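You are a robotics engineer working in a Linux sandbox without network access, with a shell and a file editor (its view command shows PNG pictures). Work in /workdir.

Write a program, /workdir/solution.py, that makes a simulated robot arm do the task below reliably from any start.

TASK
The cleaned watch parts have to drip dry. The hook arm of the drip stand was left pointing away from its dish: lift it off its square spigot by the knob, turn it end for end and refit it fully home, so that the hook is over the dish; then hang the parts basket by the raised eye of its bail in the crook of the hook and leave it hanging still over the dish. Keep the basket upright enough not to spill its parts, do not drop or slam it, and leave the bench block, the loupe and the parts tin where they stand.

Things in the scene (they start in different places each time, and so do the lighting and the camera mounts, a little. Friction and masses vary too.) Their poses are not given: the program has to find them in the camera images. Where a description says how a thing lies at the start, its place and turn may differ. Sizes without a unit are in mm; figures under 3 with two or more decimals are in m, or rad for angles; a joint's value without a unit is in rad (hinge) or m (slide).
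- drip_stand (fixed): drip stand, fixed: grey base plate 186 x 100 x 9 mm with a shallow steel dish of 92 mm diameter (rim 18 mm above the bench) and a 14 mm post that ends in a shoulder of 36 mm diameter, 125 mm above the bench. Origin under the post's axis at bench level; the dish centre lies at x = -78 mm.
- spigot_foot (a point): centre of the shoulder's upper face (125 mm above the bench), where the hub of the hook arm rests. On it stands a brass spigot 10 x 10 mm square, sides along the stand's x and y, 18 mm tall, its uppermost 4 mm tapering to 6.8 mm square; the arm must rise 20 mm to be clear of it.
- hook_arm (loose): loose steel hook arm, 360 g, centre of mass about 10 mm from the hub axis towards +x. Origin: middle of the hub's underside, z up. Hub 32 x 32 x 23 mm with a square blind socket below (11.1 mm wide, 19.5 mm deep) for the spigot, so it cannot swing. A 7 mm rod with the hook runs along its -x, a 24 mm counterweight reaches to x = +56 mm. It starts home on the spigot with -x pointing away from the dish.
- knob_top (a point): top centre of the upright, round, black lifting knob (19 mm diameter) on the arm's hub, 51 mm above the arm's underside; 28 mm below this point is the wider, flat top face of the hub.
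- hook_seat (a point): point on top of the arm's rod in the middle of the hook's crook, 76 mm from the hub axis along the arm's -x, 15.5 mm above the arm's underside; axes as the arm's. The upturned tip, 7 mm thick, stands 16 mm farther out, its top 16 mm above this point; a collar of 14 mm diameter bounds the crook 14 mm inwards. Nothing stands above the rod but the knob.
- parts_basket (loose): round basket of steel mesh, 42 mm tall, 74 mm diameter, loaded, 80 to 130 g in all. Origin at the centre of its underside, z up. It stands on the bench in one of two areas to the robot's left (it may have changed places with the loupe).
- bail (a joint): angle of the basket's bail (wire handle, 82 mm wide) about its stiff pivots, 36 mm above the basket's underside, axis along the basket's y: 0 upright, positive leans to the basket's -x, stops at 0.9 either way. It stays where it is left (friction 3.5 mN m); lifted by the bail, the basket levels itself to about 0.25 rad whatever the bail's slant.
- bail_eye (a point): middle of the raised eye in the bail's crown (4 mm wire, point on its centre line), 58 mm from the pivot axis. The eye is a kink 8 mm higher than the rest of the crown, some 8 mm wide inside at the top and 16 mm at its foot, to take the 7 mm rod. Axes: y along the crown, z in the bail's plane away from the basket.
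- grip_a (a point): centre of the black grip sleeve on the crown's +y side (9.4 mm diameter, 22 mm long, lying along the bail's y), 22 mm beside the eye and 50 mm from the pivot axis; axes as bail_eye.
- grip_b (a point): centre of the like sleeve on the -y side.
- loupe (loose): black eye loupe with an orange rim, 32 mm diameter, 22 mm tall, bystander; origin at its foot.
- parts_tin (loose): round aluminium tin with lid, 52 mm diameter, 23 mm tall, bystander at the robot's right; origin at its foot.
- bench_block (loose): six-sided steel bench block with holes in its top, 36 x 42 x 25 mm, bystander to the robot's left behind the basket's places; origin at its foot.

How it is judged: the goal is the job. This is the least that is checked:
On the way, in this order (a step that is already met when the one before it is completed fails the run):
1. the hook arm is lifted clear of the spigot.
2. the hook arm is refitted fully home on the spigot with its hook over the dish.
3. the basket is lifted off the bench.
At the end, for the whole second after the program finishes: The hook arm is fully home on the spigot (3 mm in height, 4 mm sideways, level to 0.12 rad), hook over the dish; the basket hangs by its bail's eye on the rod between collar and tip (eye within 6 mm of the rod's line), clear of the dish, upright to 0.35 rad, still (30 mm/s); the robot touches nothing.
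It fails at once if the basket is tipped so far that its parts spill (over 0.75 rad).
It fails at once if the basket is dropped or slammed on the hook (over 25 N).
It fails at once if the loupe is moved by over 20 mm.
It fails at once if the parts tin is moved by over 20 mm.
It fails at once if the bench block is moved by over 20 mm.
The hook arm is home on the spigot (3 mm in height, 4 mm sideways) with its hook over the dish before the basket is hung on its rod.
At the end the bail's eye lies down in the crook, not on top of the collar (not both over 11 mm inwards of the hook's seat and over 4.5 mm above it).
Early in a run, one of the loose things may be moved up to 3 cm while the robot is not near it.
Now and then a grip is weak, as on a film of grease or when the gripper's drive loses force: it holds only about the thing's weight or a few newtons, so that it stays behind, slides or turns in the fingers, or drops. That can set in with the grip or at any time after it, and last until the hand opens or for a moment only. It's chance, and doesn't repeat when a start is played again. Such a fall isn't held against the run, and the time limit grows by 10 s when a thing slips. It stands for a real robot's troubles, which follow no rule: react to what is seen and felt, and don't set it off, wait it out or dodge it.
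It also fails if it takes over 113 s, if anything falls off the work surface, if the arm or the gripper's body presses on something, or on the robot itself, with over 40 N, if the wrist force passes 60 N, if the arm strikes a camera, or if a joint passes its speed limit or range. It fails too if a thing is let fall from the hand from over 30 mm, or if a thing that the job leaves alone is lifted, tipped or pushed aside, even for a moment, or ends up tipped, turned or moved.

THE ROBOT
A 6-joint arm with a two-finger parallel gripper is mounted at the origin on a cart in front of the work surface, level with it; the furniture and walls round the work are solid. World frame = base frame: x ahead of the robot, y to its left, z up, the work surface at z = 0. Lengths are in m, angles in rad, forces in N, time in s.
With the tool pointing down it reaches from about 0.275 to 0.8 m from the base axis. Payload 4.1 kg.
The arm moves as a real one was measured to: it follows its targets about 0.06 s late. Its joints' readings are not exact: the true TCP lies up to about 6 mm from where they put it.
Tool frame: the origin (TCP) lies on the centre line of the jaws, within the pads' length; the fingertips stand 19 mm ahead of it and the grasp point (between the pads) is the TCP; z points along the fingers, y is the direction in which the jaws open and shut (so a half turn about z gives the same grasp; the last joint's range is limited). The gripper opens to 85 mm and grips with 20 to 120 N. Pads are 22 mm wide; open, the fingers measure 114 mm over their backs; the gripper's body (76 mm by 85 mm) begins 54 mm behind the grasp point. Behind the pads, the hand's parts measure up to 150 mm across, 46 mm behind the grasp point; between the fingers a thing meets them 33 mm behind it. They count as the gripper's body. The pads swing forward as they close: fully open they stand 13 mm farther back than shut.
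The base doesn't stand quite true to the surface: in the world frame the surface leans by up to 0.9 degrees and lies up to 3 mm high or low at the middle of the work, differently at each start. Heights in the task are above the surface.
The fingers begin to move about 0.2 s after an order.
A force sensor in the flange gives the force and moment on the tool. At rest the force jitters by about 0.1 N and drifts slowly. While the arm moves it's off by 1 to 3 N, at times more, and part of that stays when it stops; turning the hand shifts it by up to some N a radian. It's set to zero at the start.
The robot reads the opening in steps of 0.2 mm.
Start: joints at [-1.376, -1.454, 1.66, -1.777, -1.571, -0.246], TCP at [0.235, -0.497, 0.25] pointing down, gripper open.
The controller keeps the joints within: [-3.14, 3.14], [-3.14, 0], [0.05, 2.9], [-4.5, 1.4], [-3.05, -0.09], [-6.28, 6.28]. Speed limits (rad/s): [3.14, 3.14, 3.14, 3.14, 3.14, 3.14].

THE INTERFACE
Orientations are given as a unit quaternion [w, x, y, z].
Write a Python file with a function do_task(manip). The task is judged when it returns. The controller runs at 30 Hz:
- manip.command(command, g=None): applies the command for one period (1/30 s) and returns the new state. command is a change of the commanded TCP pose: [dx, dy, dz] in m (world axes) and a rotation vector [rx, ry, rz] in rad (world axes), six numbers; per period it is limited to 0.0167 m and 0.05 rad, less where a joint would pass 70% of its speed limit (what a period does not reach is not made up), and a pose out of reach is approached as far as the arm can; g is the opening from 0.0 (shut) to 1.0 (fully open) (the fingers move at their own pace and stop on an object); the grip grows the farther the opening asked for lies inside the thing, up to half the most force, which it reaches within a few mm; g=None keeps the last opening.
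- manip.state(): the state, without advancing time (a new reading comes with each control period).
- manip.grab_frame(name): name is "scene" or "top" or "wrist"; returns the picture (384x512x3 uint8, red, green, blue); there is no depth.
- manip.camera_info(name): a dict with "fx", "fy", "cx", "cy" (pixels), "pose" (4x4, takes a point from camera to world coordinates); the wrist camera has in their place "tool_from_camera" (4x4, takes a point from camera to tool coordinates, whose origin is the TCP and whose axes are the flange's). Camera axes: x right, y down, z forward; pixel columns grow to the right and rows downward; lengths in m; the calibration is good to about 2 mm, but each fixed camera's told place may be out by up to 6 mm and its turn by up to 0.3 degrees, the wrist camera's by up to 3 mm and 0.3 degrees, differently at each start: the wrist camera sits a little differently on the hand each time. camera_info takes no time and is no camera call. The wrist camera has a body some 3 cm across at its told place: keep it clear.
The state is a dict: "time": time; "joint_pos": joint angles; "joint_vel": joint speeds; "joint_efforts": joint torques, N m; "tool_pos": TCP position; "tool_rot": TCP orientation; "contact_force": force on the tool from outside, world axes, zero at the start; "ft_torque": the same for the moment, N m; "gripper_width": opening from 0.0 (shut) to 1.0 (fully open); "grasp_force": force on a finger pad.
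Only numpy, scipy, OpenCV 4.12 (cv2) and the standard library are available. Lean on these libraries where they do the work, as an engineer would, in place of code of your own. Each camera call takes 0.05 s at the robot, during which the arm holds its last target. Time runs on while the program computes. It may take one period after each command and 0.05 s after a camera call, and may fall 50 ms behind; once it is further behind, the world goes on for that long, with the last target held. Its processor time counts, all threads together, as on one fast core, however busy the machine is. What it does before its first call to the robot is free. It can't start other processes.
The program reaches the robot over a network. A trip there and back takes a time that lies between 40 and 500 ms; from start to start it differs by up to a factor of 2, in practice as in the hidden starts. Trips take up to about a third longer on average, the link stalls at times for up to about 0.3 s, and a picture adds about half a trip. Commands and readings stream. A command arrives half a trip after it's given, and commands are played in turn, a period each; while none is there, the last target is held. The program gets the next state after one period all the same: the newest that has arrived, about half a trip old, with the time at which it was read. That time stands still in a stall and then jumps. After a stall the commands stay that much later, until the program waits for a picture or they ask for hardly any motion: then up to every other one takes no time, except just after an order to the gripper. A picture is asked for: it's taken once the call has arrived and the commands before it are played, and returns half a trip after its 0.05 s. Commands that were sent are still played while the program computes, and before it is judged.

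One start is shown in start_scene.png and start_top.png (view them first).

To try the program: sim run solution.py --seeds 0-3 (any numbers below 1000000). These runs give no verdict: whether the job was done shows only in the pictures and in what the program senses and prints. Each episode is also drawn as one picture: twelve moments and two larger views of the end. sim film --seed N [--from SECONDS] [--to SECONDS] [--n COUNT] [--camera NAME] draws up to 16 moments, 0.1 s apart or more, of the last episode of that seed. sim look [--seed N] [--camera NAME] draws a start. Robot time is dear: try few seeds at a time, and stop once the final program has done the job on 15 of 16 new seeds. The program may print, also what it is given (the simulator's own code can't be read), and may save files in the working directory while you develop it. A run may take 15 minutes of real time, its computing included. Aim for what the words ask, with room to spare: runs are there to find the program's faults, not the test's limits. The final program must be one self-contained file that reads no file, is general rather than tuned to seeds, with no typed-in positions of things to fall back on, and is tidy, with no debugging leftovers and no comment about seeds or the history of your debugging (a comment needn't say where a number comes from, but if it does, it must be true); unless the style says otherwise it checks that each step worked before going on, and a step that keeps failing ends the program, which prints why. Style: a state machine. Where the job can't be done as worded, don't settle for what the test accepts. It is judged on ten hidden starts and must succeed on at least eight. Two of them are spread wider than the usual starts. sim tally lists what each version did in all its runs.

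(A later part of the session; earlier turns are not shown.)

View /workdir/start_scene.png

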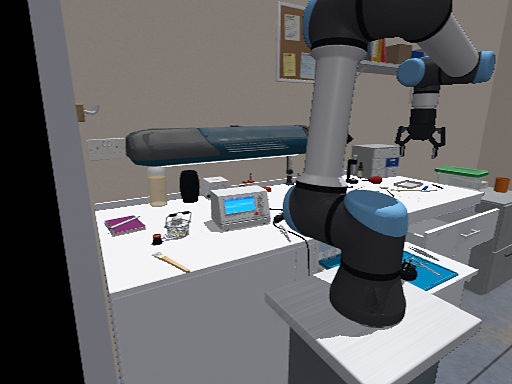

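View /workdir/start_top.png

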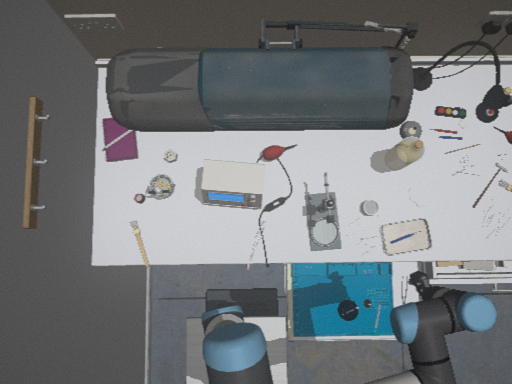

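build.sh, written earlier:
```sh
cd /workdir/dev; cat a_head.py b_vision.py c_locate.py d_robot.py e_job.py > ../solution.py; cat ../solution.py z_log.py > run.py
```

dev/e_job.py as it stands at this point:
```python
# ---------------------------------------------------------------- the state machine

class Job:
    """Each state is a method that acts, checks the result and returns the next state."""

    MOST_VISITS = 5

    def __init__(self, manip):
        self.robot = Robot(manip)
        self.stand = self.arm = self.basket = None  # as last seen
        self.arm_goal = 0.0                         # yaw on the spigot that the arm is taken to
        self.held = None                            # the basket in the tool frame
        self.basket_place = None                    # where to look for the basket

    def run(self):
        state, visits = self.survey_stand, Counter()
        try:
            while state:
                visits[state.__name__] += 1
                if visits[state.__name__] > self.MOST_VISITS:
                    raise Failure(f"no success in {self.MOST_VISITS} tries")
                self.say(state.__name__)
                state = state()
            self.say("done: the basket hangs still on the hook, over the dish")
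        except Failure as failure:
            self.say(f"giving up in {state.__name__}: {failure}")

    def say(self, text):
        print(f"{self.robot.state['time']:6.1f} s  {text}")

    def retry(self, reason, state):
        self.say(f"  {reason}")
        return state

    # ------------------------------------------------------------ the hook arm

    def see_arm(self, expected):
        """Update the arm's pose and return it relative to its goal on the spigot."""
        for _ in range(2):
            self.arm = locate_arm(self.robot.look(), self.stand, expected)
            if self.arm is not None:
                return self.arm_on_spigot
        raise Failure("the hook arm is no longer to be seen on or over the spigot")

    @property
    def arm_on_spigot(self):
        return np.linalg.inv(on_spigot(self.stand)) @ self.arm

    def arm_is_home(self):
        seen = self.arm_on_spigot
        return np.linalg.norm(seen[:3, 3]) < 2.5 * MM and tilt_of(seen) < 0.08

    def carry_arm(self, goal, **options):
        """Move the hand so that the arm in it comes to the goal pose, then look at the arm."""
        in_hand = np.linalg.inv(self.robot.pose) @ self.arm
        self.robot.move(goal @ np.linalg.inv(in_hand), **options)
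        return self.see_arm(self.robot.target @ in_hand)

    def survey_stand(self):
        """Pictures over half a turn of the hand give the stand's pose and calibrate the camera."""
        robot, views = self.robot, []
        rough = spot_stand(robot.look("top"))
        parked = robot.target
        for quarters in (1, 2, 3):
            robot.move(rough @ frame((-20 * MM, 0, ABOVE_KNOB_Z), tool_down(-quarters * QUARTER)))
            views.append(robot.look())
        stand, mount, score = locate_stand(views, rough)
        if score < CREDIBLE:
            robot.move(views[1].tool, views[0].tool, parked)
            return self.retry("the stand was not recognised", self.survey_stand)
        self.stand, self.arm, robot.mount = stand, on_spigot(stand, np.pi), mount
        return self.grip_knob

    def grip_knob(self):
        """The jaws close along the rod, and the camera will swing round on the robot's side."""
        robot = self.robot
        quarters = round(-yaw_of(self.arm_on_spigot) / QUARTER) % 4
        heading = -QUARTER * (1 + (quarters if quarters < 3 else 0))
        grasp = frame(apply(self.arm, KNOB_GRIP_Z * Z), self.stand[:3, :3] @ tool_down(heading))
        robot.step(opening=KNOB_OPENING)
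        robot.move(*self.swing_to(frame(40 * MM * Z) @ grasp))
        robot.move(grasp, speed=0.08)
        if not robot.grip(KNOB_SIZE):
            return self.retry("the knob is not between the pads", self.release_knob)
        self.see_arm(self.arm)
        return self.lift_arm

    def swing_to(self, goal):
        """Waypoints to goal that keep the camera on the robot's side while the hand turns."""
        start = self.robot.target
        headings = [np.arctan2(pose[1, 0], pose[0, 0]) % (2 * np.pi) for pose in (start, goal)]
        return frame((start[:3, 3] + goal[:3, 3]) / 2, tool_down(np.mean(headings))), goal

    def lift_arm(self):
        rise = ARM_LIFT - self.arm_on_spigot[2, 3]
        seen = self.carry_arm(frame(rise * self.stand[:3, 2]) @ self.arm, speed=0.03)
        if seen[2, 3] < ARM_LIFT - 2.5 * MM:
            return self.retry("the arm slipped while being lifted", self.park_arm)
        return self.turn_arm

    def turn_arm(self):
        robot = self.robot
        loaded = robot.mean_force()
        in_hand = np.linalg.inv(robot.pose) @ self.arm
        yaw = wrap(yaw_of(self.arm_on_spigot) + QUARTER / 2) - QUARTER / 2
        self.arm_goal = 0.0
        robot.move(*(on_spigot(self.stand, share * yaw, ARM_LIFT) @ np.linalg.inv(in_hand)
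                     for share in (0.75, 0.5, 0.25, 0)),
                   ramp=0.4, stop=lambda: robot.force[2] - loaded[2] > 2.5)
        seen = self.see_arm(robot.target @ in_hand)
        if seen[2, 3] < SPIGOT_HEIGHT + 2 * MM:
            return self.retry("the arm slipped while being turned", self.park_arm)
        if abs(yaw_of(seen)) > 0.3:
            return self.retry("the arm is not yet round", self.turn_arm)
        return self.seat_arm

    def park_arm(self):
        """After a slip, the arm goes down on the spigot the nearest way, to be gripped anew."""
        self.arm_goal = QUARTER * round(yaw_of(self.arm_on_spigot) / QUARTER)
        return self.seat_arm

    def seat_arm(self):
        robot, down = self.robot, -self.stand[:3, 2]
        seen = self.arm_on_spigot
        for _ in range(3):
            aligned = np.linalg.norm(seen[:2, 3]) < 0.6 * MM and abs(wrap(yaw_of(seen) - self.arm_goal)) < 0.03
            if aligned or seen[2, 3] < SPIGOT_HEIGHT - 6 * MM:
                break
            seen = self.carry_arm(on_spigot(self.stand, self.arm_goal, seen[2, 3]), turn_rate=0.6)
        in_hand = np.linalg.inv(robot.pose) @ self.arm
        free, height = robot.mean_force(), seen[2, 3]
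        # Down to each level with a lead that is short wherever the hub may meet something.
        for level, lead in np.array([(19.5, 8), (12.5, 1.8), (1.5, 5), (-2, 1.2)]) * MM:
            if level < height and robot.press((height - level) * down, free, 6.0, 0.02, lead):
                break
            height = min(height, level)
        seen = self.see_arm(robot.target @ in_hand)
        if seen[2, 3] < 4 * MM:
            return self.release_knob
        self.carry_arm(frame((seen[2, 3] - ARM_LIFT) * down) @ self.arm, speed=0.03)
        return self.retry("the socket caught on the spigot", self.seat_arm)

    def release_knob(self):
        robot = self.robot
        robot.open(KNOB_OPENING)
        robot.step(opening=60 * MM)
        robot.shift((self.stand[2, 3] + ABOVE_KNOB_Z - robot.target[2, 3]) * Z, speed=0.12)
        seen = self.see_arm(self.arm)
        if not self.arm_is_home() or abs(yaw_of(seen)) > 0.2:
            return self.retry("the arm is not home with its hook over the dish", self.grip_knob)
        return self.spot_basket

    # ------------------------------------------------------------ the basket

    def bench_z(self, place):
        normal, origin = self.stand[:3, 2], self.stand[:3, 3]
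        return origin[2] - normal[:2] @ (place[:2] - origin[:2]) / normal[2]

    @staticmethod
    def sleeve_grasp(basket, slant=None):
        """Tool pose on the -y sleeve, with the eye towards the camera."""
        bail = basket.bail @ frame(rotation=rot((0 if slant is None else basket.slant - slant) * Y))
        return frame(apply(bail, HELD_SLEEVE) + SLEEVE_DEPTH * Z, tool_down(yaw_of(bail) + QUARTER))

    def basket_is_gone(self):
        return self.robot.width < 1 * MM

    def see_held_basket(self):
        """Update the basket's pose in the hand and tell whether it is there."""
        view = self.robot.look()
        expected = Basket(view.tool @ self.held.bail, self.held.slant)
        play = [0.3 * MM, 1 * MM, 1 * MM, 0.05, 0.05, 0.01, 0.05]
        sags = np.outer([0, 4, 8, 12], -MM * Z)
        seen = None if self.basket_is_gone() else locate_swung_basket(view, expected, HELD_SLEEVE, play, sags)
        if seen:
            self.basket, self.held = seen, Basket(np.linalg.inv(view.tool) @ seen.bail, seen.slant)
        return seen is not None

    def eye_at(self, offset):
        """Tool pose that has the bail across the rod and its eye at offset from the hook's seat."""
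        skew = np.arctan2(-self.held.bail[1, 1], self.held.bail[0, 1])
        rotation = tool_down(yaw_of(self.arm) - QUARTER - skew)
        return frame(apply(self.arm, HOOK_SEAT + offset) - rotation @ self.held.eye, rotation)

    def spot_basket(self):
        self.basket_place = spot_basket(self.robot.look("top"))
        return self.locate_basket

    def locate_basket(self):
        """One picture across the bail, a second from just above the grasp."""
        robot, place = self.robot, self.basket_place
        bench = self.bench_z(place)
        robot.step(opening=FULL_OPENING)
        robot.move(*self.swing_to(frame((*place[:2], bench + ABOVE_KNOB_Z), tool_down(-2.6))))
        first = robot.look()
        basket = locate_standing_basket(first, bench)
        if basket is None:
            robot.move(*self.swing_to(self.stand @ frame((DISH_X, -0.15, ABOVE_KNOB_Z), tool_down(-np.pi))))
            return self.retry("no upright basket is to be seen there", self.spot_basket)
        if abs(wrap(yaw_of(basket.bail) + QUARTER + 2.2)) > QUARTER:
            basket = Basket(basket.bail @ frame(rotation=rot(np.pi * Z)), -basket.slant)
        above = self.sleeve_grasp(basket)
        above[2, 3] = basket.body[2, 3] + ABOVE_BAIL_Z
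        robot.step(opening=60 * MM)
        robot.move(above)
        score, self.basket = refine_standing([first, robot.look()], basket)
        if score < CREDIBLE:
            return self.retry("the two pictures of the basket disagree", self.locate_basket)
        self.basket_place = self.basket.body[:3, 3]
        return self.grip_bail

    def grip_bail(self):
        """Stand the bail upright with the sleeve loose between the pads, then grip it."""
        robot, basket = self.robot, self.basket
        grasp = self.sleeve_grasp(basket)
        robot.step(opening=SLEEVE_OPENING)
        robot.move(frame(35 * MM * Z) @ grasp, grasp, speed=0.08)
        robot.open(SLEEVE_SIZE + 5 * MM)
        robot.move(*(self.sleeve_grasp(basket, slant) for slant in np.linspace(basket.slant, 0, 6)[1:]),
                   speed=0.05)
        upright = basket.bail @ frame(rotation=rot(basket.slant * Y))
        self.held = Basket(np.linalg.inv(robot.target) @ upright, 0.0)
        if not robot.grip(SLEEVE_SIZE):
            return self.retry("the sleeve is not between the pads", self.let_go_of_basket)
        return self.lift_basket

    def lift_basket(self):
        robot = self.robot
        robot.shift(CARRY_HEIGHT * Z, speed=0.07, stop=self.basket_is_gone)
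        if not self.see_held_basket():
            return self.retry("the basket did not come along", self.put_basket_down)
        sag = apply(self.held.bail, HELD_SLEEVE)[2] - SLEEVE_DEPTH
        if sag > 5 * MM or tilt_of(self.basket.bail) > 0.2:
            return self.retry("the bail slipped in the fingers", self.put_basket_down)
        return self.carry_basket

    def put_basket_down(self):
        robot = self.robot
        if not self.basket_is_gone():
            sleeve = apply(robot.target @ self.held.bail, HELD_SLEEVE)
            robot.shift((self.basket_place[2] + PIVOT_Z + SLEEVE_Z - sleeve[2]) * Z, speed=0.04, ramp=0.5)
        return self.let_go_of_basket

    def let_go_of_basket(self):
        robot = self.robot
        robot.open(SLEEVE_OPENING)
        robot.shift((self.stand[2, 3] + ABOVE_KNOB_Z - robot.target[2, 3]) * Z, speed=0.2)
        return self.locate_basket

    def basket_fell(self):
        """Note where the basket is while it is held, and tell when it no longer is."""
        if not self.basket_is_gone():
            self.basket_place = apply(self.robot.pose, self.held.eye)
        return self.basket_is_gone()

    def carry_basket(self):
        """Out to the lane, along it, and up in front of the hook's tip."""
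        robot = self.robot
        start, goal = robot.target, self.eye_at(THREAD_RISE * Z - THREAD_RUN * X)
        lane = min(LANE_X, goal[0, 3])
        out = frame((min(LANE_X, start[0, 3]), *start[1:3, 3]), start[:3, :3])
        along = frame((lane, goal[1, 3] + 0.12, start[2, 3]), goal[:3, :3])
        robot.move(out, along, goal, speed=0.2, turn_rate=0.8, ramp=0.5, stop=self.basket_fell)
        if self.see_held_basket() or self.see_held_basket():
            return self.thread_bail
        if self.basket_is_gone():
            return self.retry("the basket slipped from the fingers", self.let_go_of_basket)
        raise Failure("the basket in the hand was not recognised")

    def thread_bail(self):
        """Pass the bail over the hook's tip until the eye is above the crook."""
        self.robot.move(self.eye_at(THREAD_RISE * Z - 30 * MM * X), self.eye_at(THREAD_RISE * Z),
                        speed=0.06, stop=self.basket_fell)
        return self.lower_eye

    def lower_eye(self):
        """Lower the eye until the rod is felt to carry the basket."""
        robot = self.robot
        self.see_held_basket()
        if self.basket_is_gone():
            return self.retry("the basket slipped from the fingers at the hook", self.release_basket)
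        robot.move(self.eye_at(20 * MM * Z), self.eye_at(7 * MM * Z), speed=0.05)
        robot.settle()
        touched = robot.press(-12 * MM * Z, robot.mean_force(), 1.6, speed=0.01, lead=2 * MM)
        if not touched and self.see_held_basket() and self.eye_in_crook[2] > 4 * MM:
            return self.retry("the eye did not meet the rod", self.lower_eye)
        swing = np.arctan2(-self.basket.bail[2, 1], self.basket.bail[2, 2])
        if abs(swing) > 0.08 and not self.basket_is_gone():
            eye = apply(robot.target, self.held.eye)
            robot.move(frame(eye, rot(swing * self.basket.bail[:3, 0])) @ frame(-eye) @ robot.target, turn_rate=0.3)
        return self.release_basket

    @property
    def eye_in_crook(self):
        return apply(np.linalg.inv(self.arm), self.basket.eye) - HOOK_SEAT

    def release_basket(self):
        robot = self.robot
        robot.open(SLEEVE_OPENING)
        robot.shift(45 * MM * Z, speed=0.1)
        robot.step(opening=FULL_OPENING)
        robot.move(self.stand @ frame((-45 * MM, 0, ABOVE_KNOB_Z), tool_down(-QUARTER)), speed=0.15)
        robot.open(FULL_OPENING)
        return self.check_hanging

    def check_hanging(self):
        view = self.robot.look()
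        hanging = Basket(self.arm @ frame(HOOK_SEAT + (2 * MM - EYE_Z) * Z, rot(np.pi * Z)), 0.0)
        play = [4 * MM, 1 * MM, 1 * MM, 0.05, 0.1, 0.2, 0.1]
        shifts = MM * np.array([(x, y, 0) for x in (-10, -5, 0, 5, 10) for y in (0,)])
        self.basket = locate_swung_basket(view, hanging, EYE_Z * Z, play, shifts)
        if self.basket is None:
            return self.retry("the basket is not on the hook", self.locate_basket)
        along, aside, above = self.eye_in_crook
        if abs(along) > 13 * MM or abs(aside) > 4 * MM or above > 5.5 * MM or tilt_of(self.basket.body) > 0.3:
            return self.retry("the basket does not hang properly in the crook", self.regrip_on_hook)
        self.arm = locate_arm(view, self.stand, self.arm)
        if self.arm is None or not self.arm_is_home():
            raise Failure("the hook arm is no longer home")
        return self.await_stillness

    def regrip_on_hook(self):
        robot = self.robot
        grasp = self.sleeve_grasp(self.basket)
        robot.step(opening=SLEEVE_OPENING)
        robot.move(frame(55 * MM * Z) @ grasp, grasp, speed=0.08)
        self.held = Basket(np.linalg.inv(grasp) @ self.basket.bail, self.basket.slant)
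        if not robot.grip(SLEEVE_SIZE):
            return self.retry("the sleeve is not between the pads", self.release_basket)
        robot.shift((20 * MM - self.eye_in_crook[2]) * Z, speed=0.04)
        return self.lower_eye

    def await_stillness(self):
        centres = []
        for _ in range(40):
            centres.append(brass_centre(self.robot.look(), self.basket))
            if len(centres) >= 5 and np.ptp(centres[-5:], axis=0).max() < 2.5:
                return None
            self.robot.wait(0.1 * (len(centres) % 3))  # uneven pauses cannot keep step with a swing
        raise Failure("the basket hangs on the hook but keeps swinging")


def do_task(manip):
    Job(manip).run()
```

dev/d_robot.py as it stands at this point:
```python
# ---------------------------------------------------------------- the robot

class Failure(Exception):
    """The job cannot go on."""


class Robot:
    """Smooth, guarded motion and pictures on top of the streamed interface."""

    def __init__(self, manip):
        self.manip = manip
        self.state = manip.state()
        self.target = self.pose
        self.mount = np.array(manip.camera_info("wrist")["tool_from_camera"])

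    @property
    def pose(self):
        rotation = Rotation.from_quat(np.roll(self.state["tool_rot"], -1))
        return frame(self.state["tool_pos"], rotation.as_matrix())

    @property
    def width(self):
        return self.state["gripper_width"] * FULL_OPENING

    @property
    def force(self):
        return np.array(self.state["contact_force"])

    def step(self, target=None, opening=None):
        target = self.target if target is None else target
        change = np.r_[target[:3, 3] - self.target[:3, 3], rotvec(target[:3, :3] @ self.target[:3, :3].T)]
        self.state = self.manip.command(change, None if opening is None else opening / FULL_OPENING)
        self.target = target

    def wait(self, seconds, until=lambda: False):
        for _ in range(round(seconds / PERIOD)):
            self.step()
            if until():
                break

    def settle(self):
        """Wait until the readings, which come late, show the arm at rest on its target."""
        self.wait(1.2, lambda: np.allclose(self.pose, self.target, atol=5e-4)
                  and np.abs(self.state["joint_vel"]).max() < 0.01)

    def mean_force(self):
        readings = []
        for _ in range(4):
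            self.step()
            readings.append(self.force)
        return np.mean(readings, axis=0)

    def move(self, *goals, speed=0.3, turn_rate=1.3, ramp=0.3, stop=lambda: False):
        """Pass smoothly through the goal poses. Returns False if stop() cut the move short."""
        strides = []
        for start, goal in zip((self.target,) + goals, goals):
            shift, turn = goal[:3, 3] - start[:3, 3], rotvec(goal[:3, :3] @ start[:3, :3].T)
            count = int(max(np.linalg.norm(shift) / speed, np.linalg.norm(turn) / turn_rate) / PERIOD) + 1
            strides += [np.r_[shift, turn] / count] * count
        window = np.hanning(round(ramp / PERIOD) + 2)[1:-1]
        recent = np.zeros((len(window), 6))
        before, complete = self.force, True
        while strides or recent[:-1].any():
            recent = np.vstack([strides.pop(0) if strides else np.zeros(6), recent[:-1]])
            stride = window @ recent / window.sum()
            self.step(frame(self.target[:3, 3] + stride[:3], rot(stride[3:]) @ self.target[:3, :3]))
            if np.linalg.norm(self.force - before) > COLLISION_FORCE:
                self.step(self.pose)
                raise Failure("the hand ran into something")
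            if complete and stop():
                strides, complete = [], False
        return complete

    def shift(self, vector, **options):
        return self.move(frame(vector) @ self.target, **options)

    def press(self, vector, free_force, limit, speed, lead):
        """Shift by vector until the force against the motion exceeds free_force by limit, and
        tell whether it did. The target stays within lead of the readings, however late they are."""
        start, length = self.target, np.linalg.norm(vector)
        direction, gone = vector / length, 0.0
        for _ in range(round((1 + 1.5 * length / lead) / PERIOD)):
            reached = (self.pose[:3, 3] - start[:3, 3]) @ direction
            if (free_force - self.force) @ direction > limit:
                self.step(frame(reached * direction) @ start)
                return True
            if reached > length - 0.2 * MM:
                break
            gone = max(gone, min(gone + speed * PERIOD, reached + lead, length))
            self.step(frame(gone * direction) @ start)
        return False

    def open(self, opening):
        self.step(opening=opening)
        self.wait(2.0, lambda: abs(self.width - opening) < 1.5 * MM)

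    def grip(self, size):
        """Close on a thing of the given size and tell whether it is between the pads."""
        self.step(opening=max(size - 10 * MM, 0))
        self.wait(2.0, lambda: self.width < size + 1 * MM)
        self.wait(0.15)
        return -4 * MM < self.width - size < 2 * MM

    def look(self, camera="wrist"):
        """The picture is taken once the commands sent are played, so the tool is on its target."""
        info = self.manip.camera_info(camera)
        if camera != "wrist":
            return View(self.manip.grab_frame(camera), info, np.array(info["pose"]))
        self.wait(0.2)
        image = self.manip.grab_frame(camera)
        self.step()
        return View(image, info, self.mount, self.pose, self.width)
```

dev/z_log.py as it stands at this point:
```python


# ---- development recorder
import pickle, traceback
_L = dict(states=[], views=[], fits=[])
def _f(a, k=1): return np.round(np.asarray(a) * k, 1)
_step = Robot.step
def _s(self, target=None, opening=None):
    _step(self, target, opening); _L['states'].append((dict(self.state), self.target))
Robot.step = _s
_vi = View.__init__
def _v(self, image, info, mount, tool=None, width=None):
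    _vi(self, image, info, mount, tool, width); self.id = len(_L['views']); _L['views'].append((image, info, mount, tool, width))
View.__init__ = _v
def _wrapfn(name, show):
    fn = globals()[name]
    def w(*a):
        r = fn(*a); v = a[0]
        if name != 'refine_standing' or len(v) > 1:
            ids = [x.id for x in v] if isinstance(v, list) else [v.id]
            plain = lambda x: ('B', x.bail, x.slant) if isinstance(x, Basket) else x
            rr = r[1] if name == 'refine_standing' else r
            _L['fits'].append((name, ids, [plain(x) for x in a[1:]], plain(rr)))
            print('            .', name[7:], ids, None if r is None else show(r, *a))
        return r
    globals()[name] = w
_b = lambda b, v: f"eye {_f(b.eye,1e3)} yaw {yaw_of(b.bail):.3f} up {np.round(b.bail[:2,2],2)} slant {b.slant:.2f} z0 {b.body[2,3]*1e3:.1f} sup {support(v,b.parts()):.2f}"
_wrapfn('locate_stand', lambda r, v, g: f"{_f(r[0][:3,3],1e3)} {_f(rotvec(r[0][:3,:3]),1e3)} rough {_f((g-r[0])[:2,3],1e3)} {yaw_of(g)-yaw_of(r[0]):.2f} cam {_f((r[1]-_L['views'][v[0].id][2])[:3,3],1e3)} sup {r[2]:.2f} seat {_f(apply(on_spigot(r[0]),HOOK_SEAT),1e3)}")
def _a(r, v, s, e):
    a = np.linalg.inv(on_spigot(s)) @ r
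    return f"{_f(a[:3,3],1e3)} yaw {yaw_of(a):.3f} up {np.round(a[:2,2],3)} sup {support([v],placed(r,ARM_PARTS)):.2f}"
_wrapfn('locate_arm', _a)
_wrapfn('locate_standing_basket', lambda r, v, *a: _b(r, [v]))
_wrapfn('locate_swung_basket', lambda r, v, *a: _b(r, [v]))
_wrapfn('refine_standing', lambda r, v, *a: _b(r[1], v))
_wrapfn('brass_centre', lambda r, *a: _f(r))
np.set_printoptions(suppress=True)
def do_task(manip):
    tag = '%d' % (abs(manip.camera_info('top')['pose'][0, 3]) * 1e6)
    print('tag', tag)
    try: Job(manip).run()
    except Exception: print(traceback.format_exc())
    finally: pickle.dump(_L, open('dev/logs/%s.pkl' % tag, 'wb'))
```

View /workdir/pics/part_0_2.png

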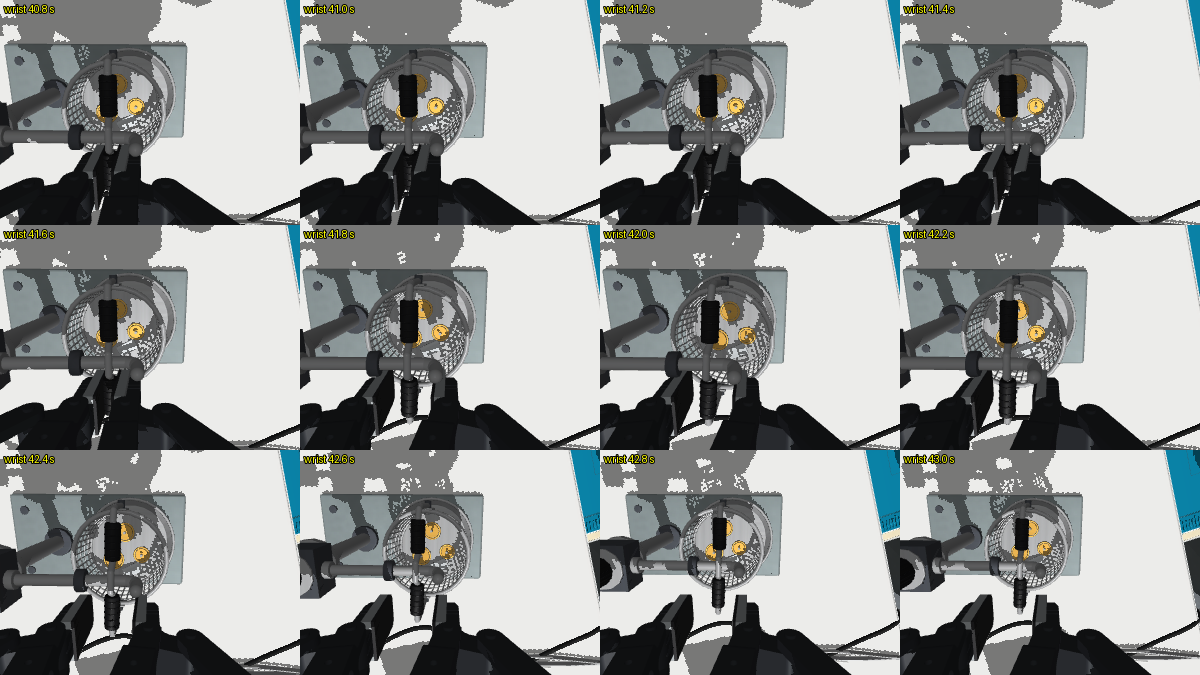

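```bash
cd /workdir/dev; cat > ed.py <<'E'
def rep(f,a,b):
    s=open(f).read(); assert s.count(a)==1,(s.count(a),a); open(f,'w').write(s.replace(a,b))
def between(f,a,b,new):
    s=open(f).read(); i=s.index(a); j=s.index(b,i+1); open(f,'w').write(s[:i]+new+s[j:])
E
python3 - <<'E'
from ed import *
between('e_job.py',"        touched = robot.press(-12","        swing = np.arctan2",'''        free = robot.mean_force()
        robot.press(-6.5 * MM * Z, free, 1.6, speed=0.01, lead=3 * MM)
        for _ in range(7):
            robot.settle()
            if robot.mean_force()[2] - free[2] > 0.5 or self.basket_is_gone():
                break
            robot.shift(-0.7 * MM * Z, ramp=0.15)
        else:
            if self.see_held_basket() and self.eye_in_crook[2] > 4 * MM:
                return self.retry("the eye did not meet the rod", self.lower_eye)
''')
rep('d_robot.py',"np.allclose(self.pose, self.target, atol=5e-4)","np.allclose(self.pose[:, 3], self.target[:, 3], atol=0.2 * MM)")
rep('d_robot.py',"for _ in range(4):","for _ in range(6):")
rep('z_log.py',"_wrapfn('brass_centre', lambda r, *a: _f(r))\n","_bc = brass_centre\ndef brass_centre(*a):\n    r = _bc(*a); print(_f(r), end=''); return r\n")
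E
sh build.sh; cd ..; time sim run dev/run.py --seeds 3,8,11,20 | cut -c1-190 | sed 's/^ *//'
```

```text
seed 3: ran (55.38 s, 0.55 s of it while the program computed)
peaks (forces smoothed over 0.04 s; joint_speed as a share of its limit): {'wrist_N': 12.61, 'joint_speed': 0.4}
printed:
tag 360181
0.0 s  survey_stand
. stand [1, 2, 3] [ 538.8 -272.3   -2.9] [  5.4 -10.6  54.4] rough [ -0.8 -10.2] -0.05 cam [ 0.4 -0.1 -0. ] sup 0.95 seat [ 461.4 -277.2  136.7]
6.9 s  grip_knob
. arm [4] [ 0.2 -0.5 -0.2] yaw -3.140 up [-0.004 -0.002] sup 0.92
10.1 s  lift_arm
. arm [5] [ 0.1 -0.3 24.6] yaw -3.140 up [-0.004 -0.003] sup 0.91
11.9 s  turn_arm
. arm [6] [-0.3  0.1 24.6] yaw 0.002 up [ 0.002 -0.001] sup 0.88
15.8 s  seat_arm
. arm [7] [-0.1 -0.1 -0.2] yaw 0.001 up [0.001 0.003] sup 0.90
20.7 s  release_knob
. arm [8] [-0.2  0.3 -0.2] yaw 0.000 up [-0.002 -0.   ] sup 0.92
22.7 s  spot_basket
22.7 s  locate_basket
. standing_basket [10] eye [513.  190.7  86.5] yaw -2.981 up [-0.5  -0.08] slant -0.53 z0 0.6 sup 0.89
. standing [10, 11] eye [513.8 190.9  85.3] yaw -2.983 up [-0.5  -0.08] slant -0.52 z0 -0.6 sup 0.81
28.0 s  grip_bail
31.5 s  lift_basket
. swung_basket [12] eye [542.2 194.8 142.4] yaw -2.987 up [-0.02 -0.01] slant -0.06 z0 48.4 sup 0.76
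33.2 s  carry_basket
. swung_basket [13] eye [ 415.8 -279.5  166.8] yaw -3.088 up [-0.02 -0.01] slant -0.11 z0 72.9 sup 0.76
37.6 s  thread_bail
38.7 s  lower_eye
. swung_basket [14] eye [ 460.7 -277.1  167.5] yaw -3.087 up [-0.02 -0.01] slant -0.13 z0 73.8 sup 0.77
42.5 s  release_basket
44.9 s  check_hanging
. swung_basket [15] eye [ 459.8 -276.9  138.3] yaw -3.102 up [-0.07 -0.  ] slant -0.05 z0 44.4 sup 0.82
. arm [15] [-0.1  0.5  0.8] yaw -0.000 up [-0.007 -0.002] sup 0.86
45.6 s  await_stillness
[268.7 182.3][271.7 183.5][269.1 182.6][272.4 184. ][267.4 182.1][270.7 183.2][269.1 182.7][269.2 182.7][269.2 182.7][269.1 182.7]  53.8 s  done: the basket hangs still on the hook, over
seed 8: ran (61.64 s, 0.59 s of it while the program computed)
peaks (forces smoothed over 0.04 s; joint_speed as a share of its limit): {'wrist_N': 11.33, 'joint_speed': 0.4}
printed:
tag 363219
0.0 s  survey_stand
. stand [1, 2, 3] [ 504.6 -354.9   -0. ] [  0.4   9.6 207.4] rough [-2.2 -5.1] -0.03 cam [1.4 1.6 0. ] sup 0.96 seat [ 431.5 -370.5  141.2]
7.3 s  grip_knob
. arm [4] [ 0.2 -0.5 -0.1] yaw -3.139 up [-0.007 -0.003] sup 0.90
10.4 s  lift_arm
. arm [5] [ 0.1 -0.3 24.6] yaw -3.139 up [-0.006 -0.004] sup 0.90
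12.5 s  turn_arm
. arm [6] [-0.2  0.2 24.6] yaw 0.001 up [ 0.001 -0.001] sup 0.90
16.4 s  seat_arm
. arm [7] [-0.  -0.1 -0.2] yaw -0.000 up [0.001 0.002] sup 0.91
21.9 s  release_knob
. arm [8] [-0.1  0.5 -0.2] yaw 0.000 up [-0.001 -0.001] sup 0.95
24.2 s  spot_basket
24.2 s  locate_basket
. standing_basket [10] eye [406.9 247.2  86.6] yaw -0.076 up [-0.48  0.04] slant 0.51 z0 -0.2 sup 0.98
. standing [10, 11] eye [407.2 247.3  86.8] yaw 3.066 up [-0.48  0.04] slant -0.51 z0 -0.1 sup 0.94
30.1 s  grip_bail
33.7 s  lift_basket
. swung_basket [12] eye [434.8 244.8 142.2] yaw 3.059 up [-0.02 -0.  ] slant -0.15 z0 48.5 sup 0.80
35.5 s  carry_basket
. swung_basket [13] eye [ 387.4 -379.4  172.5] yaw -2.934 up [-0.02 -0.02] slant -0.21 z0 79.1 sup 0.76
40.1 s  thread_bail
41.2 s  lower_eye
. swung_basket [14] eye [ 431.4 -370.1  172.1] yaw -2.936 up [-0.03 -0.01] slant -0.22 z0 78.8 sup 0.78
45.1 s  release_basket
47.5 s  check_hanging
. swung_basket [15] eye [ 430.6 -369.9  142.1] yaw -2.957 up [-0.03 -0.03] slant -0.05 z0 48.1 sup 0.84
. arm [15] [0.1 0.5 0.6] yaw 0.000 up [-0.005 -0.002] sup 0.91
48.3 s  await_stillness
[277.3 186.2][260.7 181.2][271.3 185.4][264.2 182.8][271.5 185.4][272.6 185.8][266.6 183.7][271.  185.3][268.2 184.3][269.3 184.8][268.7 184.5][268.7 184.5][268.7 184.5]  60.0 s  done: t
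seed 11: ran (54.88 s, 0.55 s of it while the program computed)
peaks (forces smoothed over 0.04 s; joint_speed as a share of its limit): {'wrist_N': 12.81, 'joint_speed': 0.41}
printed:
tag 349433
0.0 s  survey_stand
. stand [1, 2, 3] [ 522.1 -318.1   -3.6] [  -2.2   -2.1 -361.6] rough [-11.7  -4.2] 0.01 cam [ 3.1  0.  -0. ] sup 0.95 seat [ 450.8 -290.8  136.8]
7.3 s  grip_knob
. arm [4] [ 0.3 -0.4  0.1] yaw -3.138 up [-0.007 -0.003] sup 0.90
10.4 s  lift_arm
. arm [5] [ 0.1 -0.3 24.5] yaw -3.138 up [-0.007 -0.004] sup 0.92
12.3 s  turn_arm
. arm [6] [-0.2  0.1 24.5] yaw 0.001 up [0.003 0.005] sup 0.92
16.3 s  seat_arm
. arm [7] [ 0.  -0.1  0. ] yaw 0.001 up [0.003 0.008] sup 0.92
21.4 s  release_knob
. arm [8] [-0.2  0.   0. ] yaw 0.000 up [0.    0.003] sup 0.94
23.6 s  spot_basket
23.6 s  locate_basket
. standing_basket [10] eye [602.5 234.2  81.5] yaw 3.107 up [-0.47  0.02] slant -0.49 z0 -5.7 sup 0.94
. standing [10, 11] eye [603.8 234.5  79. ] yaw 3.104 up [-0.45  0.03] slant -0.50 z0 -8.7 sup 0.85
28.9 s  grip_bail
32.3 s  lift_basket
. swung_basket [12] eye [631.3 232.4 136.5] yaw 3.101 up [ 0.02 -0.01] slant -0.11 z0 42.8 sup 0.76
34.1 s  carry_basket
. swung_basket [13] eye [ 407.9 -274.8  169. ] yaw 2.778 up [-0.01 -0.01] slant -0.21 z0 75.7 sup 0.77
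39.1 s  thread_bail
40.1 s  lower_eye
. swung_basket [14] eye [ 450.2 -290.6  168.7] yaw 2.779 up [-0.01 -0.  ] slant -0.25 z0 75.7 sup 0.79
43.8 s  release_basket
46.3 s  check_hanging
. swung_basket [15] eye [ 449.5 -290.2  137.7] yaw 2.726 up [-0.03  0.  ] slant -0.02 z0 43.7 sup 0.90
. arm [15] [-0.1  0.4  0.3] yaw 0.001 up [0.002 0.002] sup 0.90
47.1 s  await_stillness
[274.1 186.6][266.8 183.3][270.9 185.2][269.8 184.8][270.3 184.9][270.2 185. ][270.1 185. ]  53.3 s  done: the basket hangs still on the hook, over the dish
seed 20: ran (46.26 s, 0.6 s of it while the program computed)
peaks (forces smoothed over 0.04 s; joint_speed as a share of its limit): {'wrist_N': 11.46, 'joint_speed': 0.4}
printed:
tag 373922
0.0 s  survey_stand
. stand [1, 2, 3] [ 482.9 -343.7    3.4] [-8.7 -5.2 11.9] rough [-2.4 -6.3] -0.01 cam [ 0.3 -0.1  0. ] sup 0.93 seat [ 406.2 -343.3  143.5]
6.2 s  grip_knob
. arm [4] [ 0.2 -0.5 -0.4] yaw -3.139 up [-0.007 -0.009] sup 0.88
8.9 s  lift_arm
. arm [5] [ 0.  -0.4 24.6] yaw -3.139 up [-0.007 -0.01 ] sup 0.91
10.6 s  turn_arm
. arm [6] [-0.2  0.2 24.7] yaw -0.001 up [-0.002 -0.007] sup 0.90
14.2 s  seat_arm
. arm [7] [-0.  -0.2 -0.3] yaw -0.001 up [ 0.001 -0.002] sup 0.93
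17.9 s  release_knob
. arm [8] [-0.2  0.5 -0.4] yaw -0.003 up [-0.001 -0.004] sup 0.93
19.7 s  spot_basket
19.7 s  locate_basket
. standing_basket [10] eye [530.6 291.8  87.6] yaw 0.146 up [-0.33 -0.05] slant 0.34 z0 -3.2 sup 0.88
. standing [10, 11] eye [530.6 292.2  89.3] yaw -2.995 up [-0.32 -0.05] slant -0.34 z0 -1.6 sup 0.80
25.2 s  grip_bail
28.1 s  lift_basket
. swung_basket [12] eye [549.8 295.  141.3] yaw -2.999 up [0.02 0.01] slant -0.04 z0 47.4 sup 0.80
29.8 s  carry_basket
. swung_basket [13] eye [ 360.9 -342.6  172.9] yaw -3.130 up [0.03 0.02] slant 0.03 z0 78.9 sup 0.87
34.8 s  thread_bail
35.9 s  lower_eye
. swung_basket [14] eye [ 405.7 -342.5  173.9] yaw -3.134 up [0.02 0.02] slant 0.06 z0 80.0 sup 0.87
38.9 s  release_basket
41.0 s  check_hanging
. swung_basket [15] eye [ 405.  -342.1  142.9] yaw -3.134 up [0.   0.01] slant -0.06 z0 49.0 sup 0.83
. arm [15] [-0.2  0.5  0.8] yaw -0.004 up [-0.006 -0.006] sup 0.89
41.5 s  await_stillness
[266.8 183.8][266.7 183.9][266.8 183.7][266.7 183.8][266.8 183.9]  44.8 s  done: the basket hangs still on the hook, over the dish
seed 3 drawn, picture: /workdir/pics/film_12_3.png
seed 8 drawn, picture: /workdir/pics/film_12_8.png
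seed 11 drawn, picture: /workdir/pics/film_12_11.png
seed 20 drawn, picture: /workdir/pics/film_12_20.png
4 run

real	2m11.427s
user	0m0.033s
sys	0m0.000s
```

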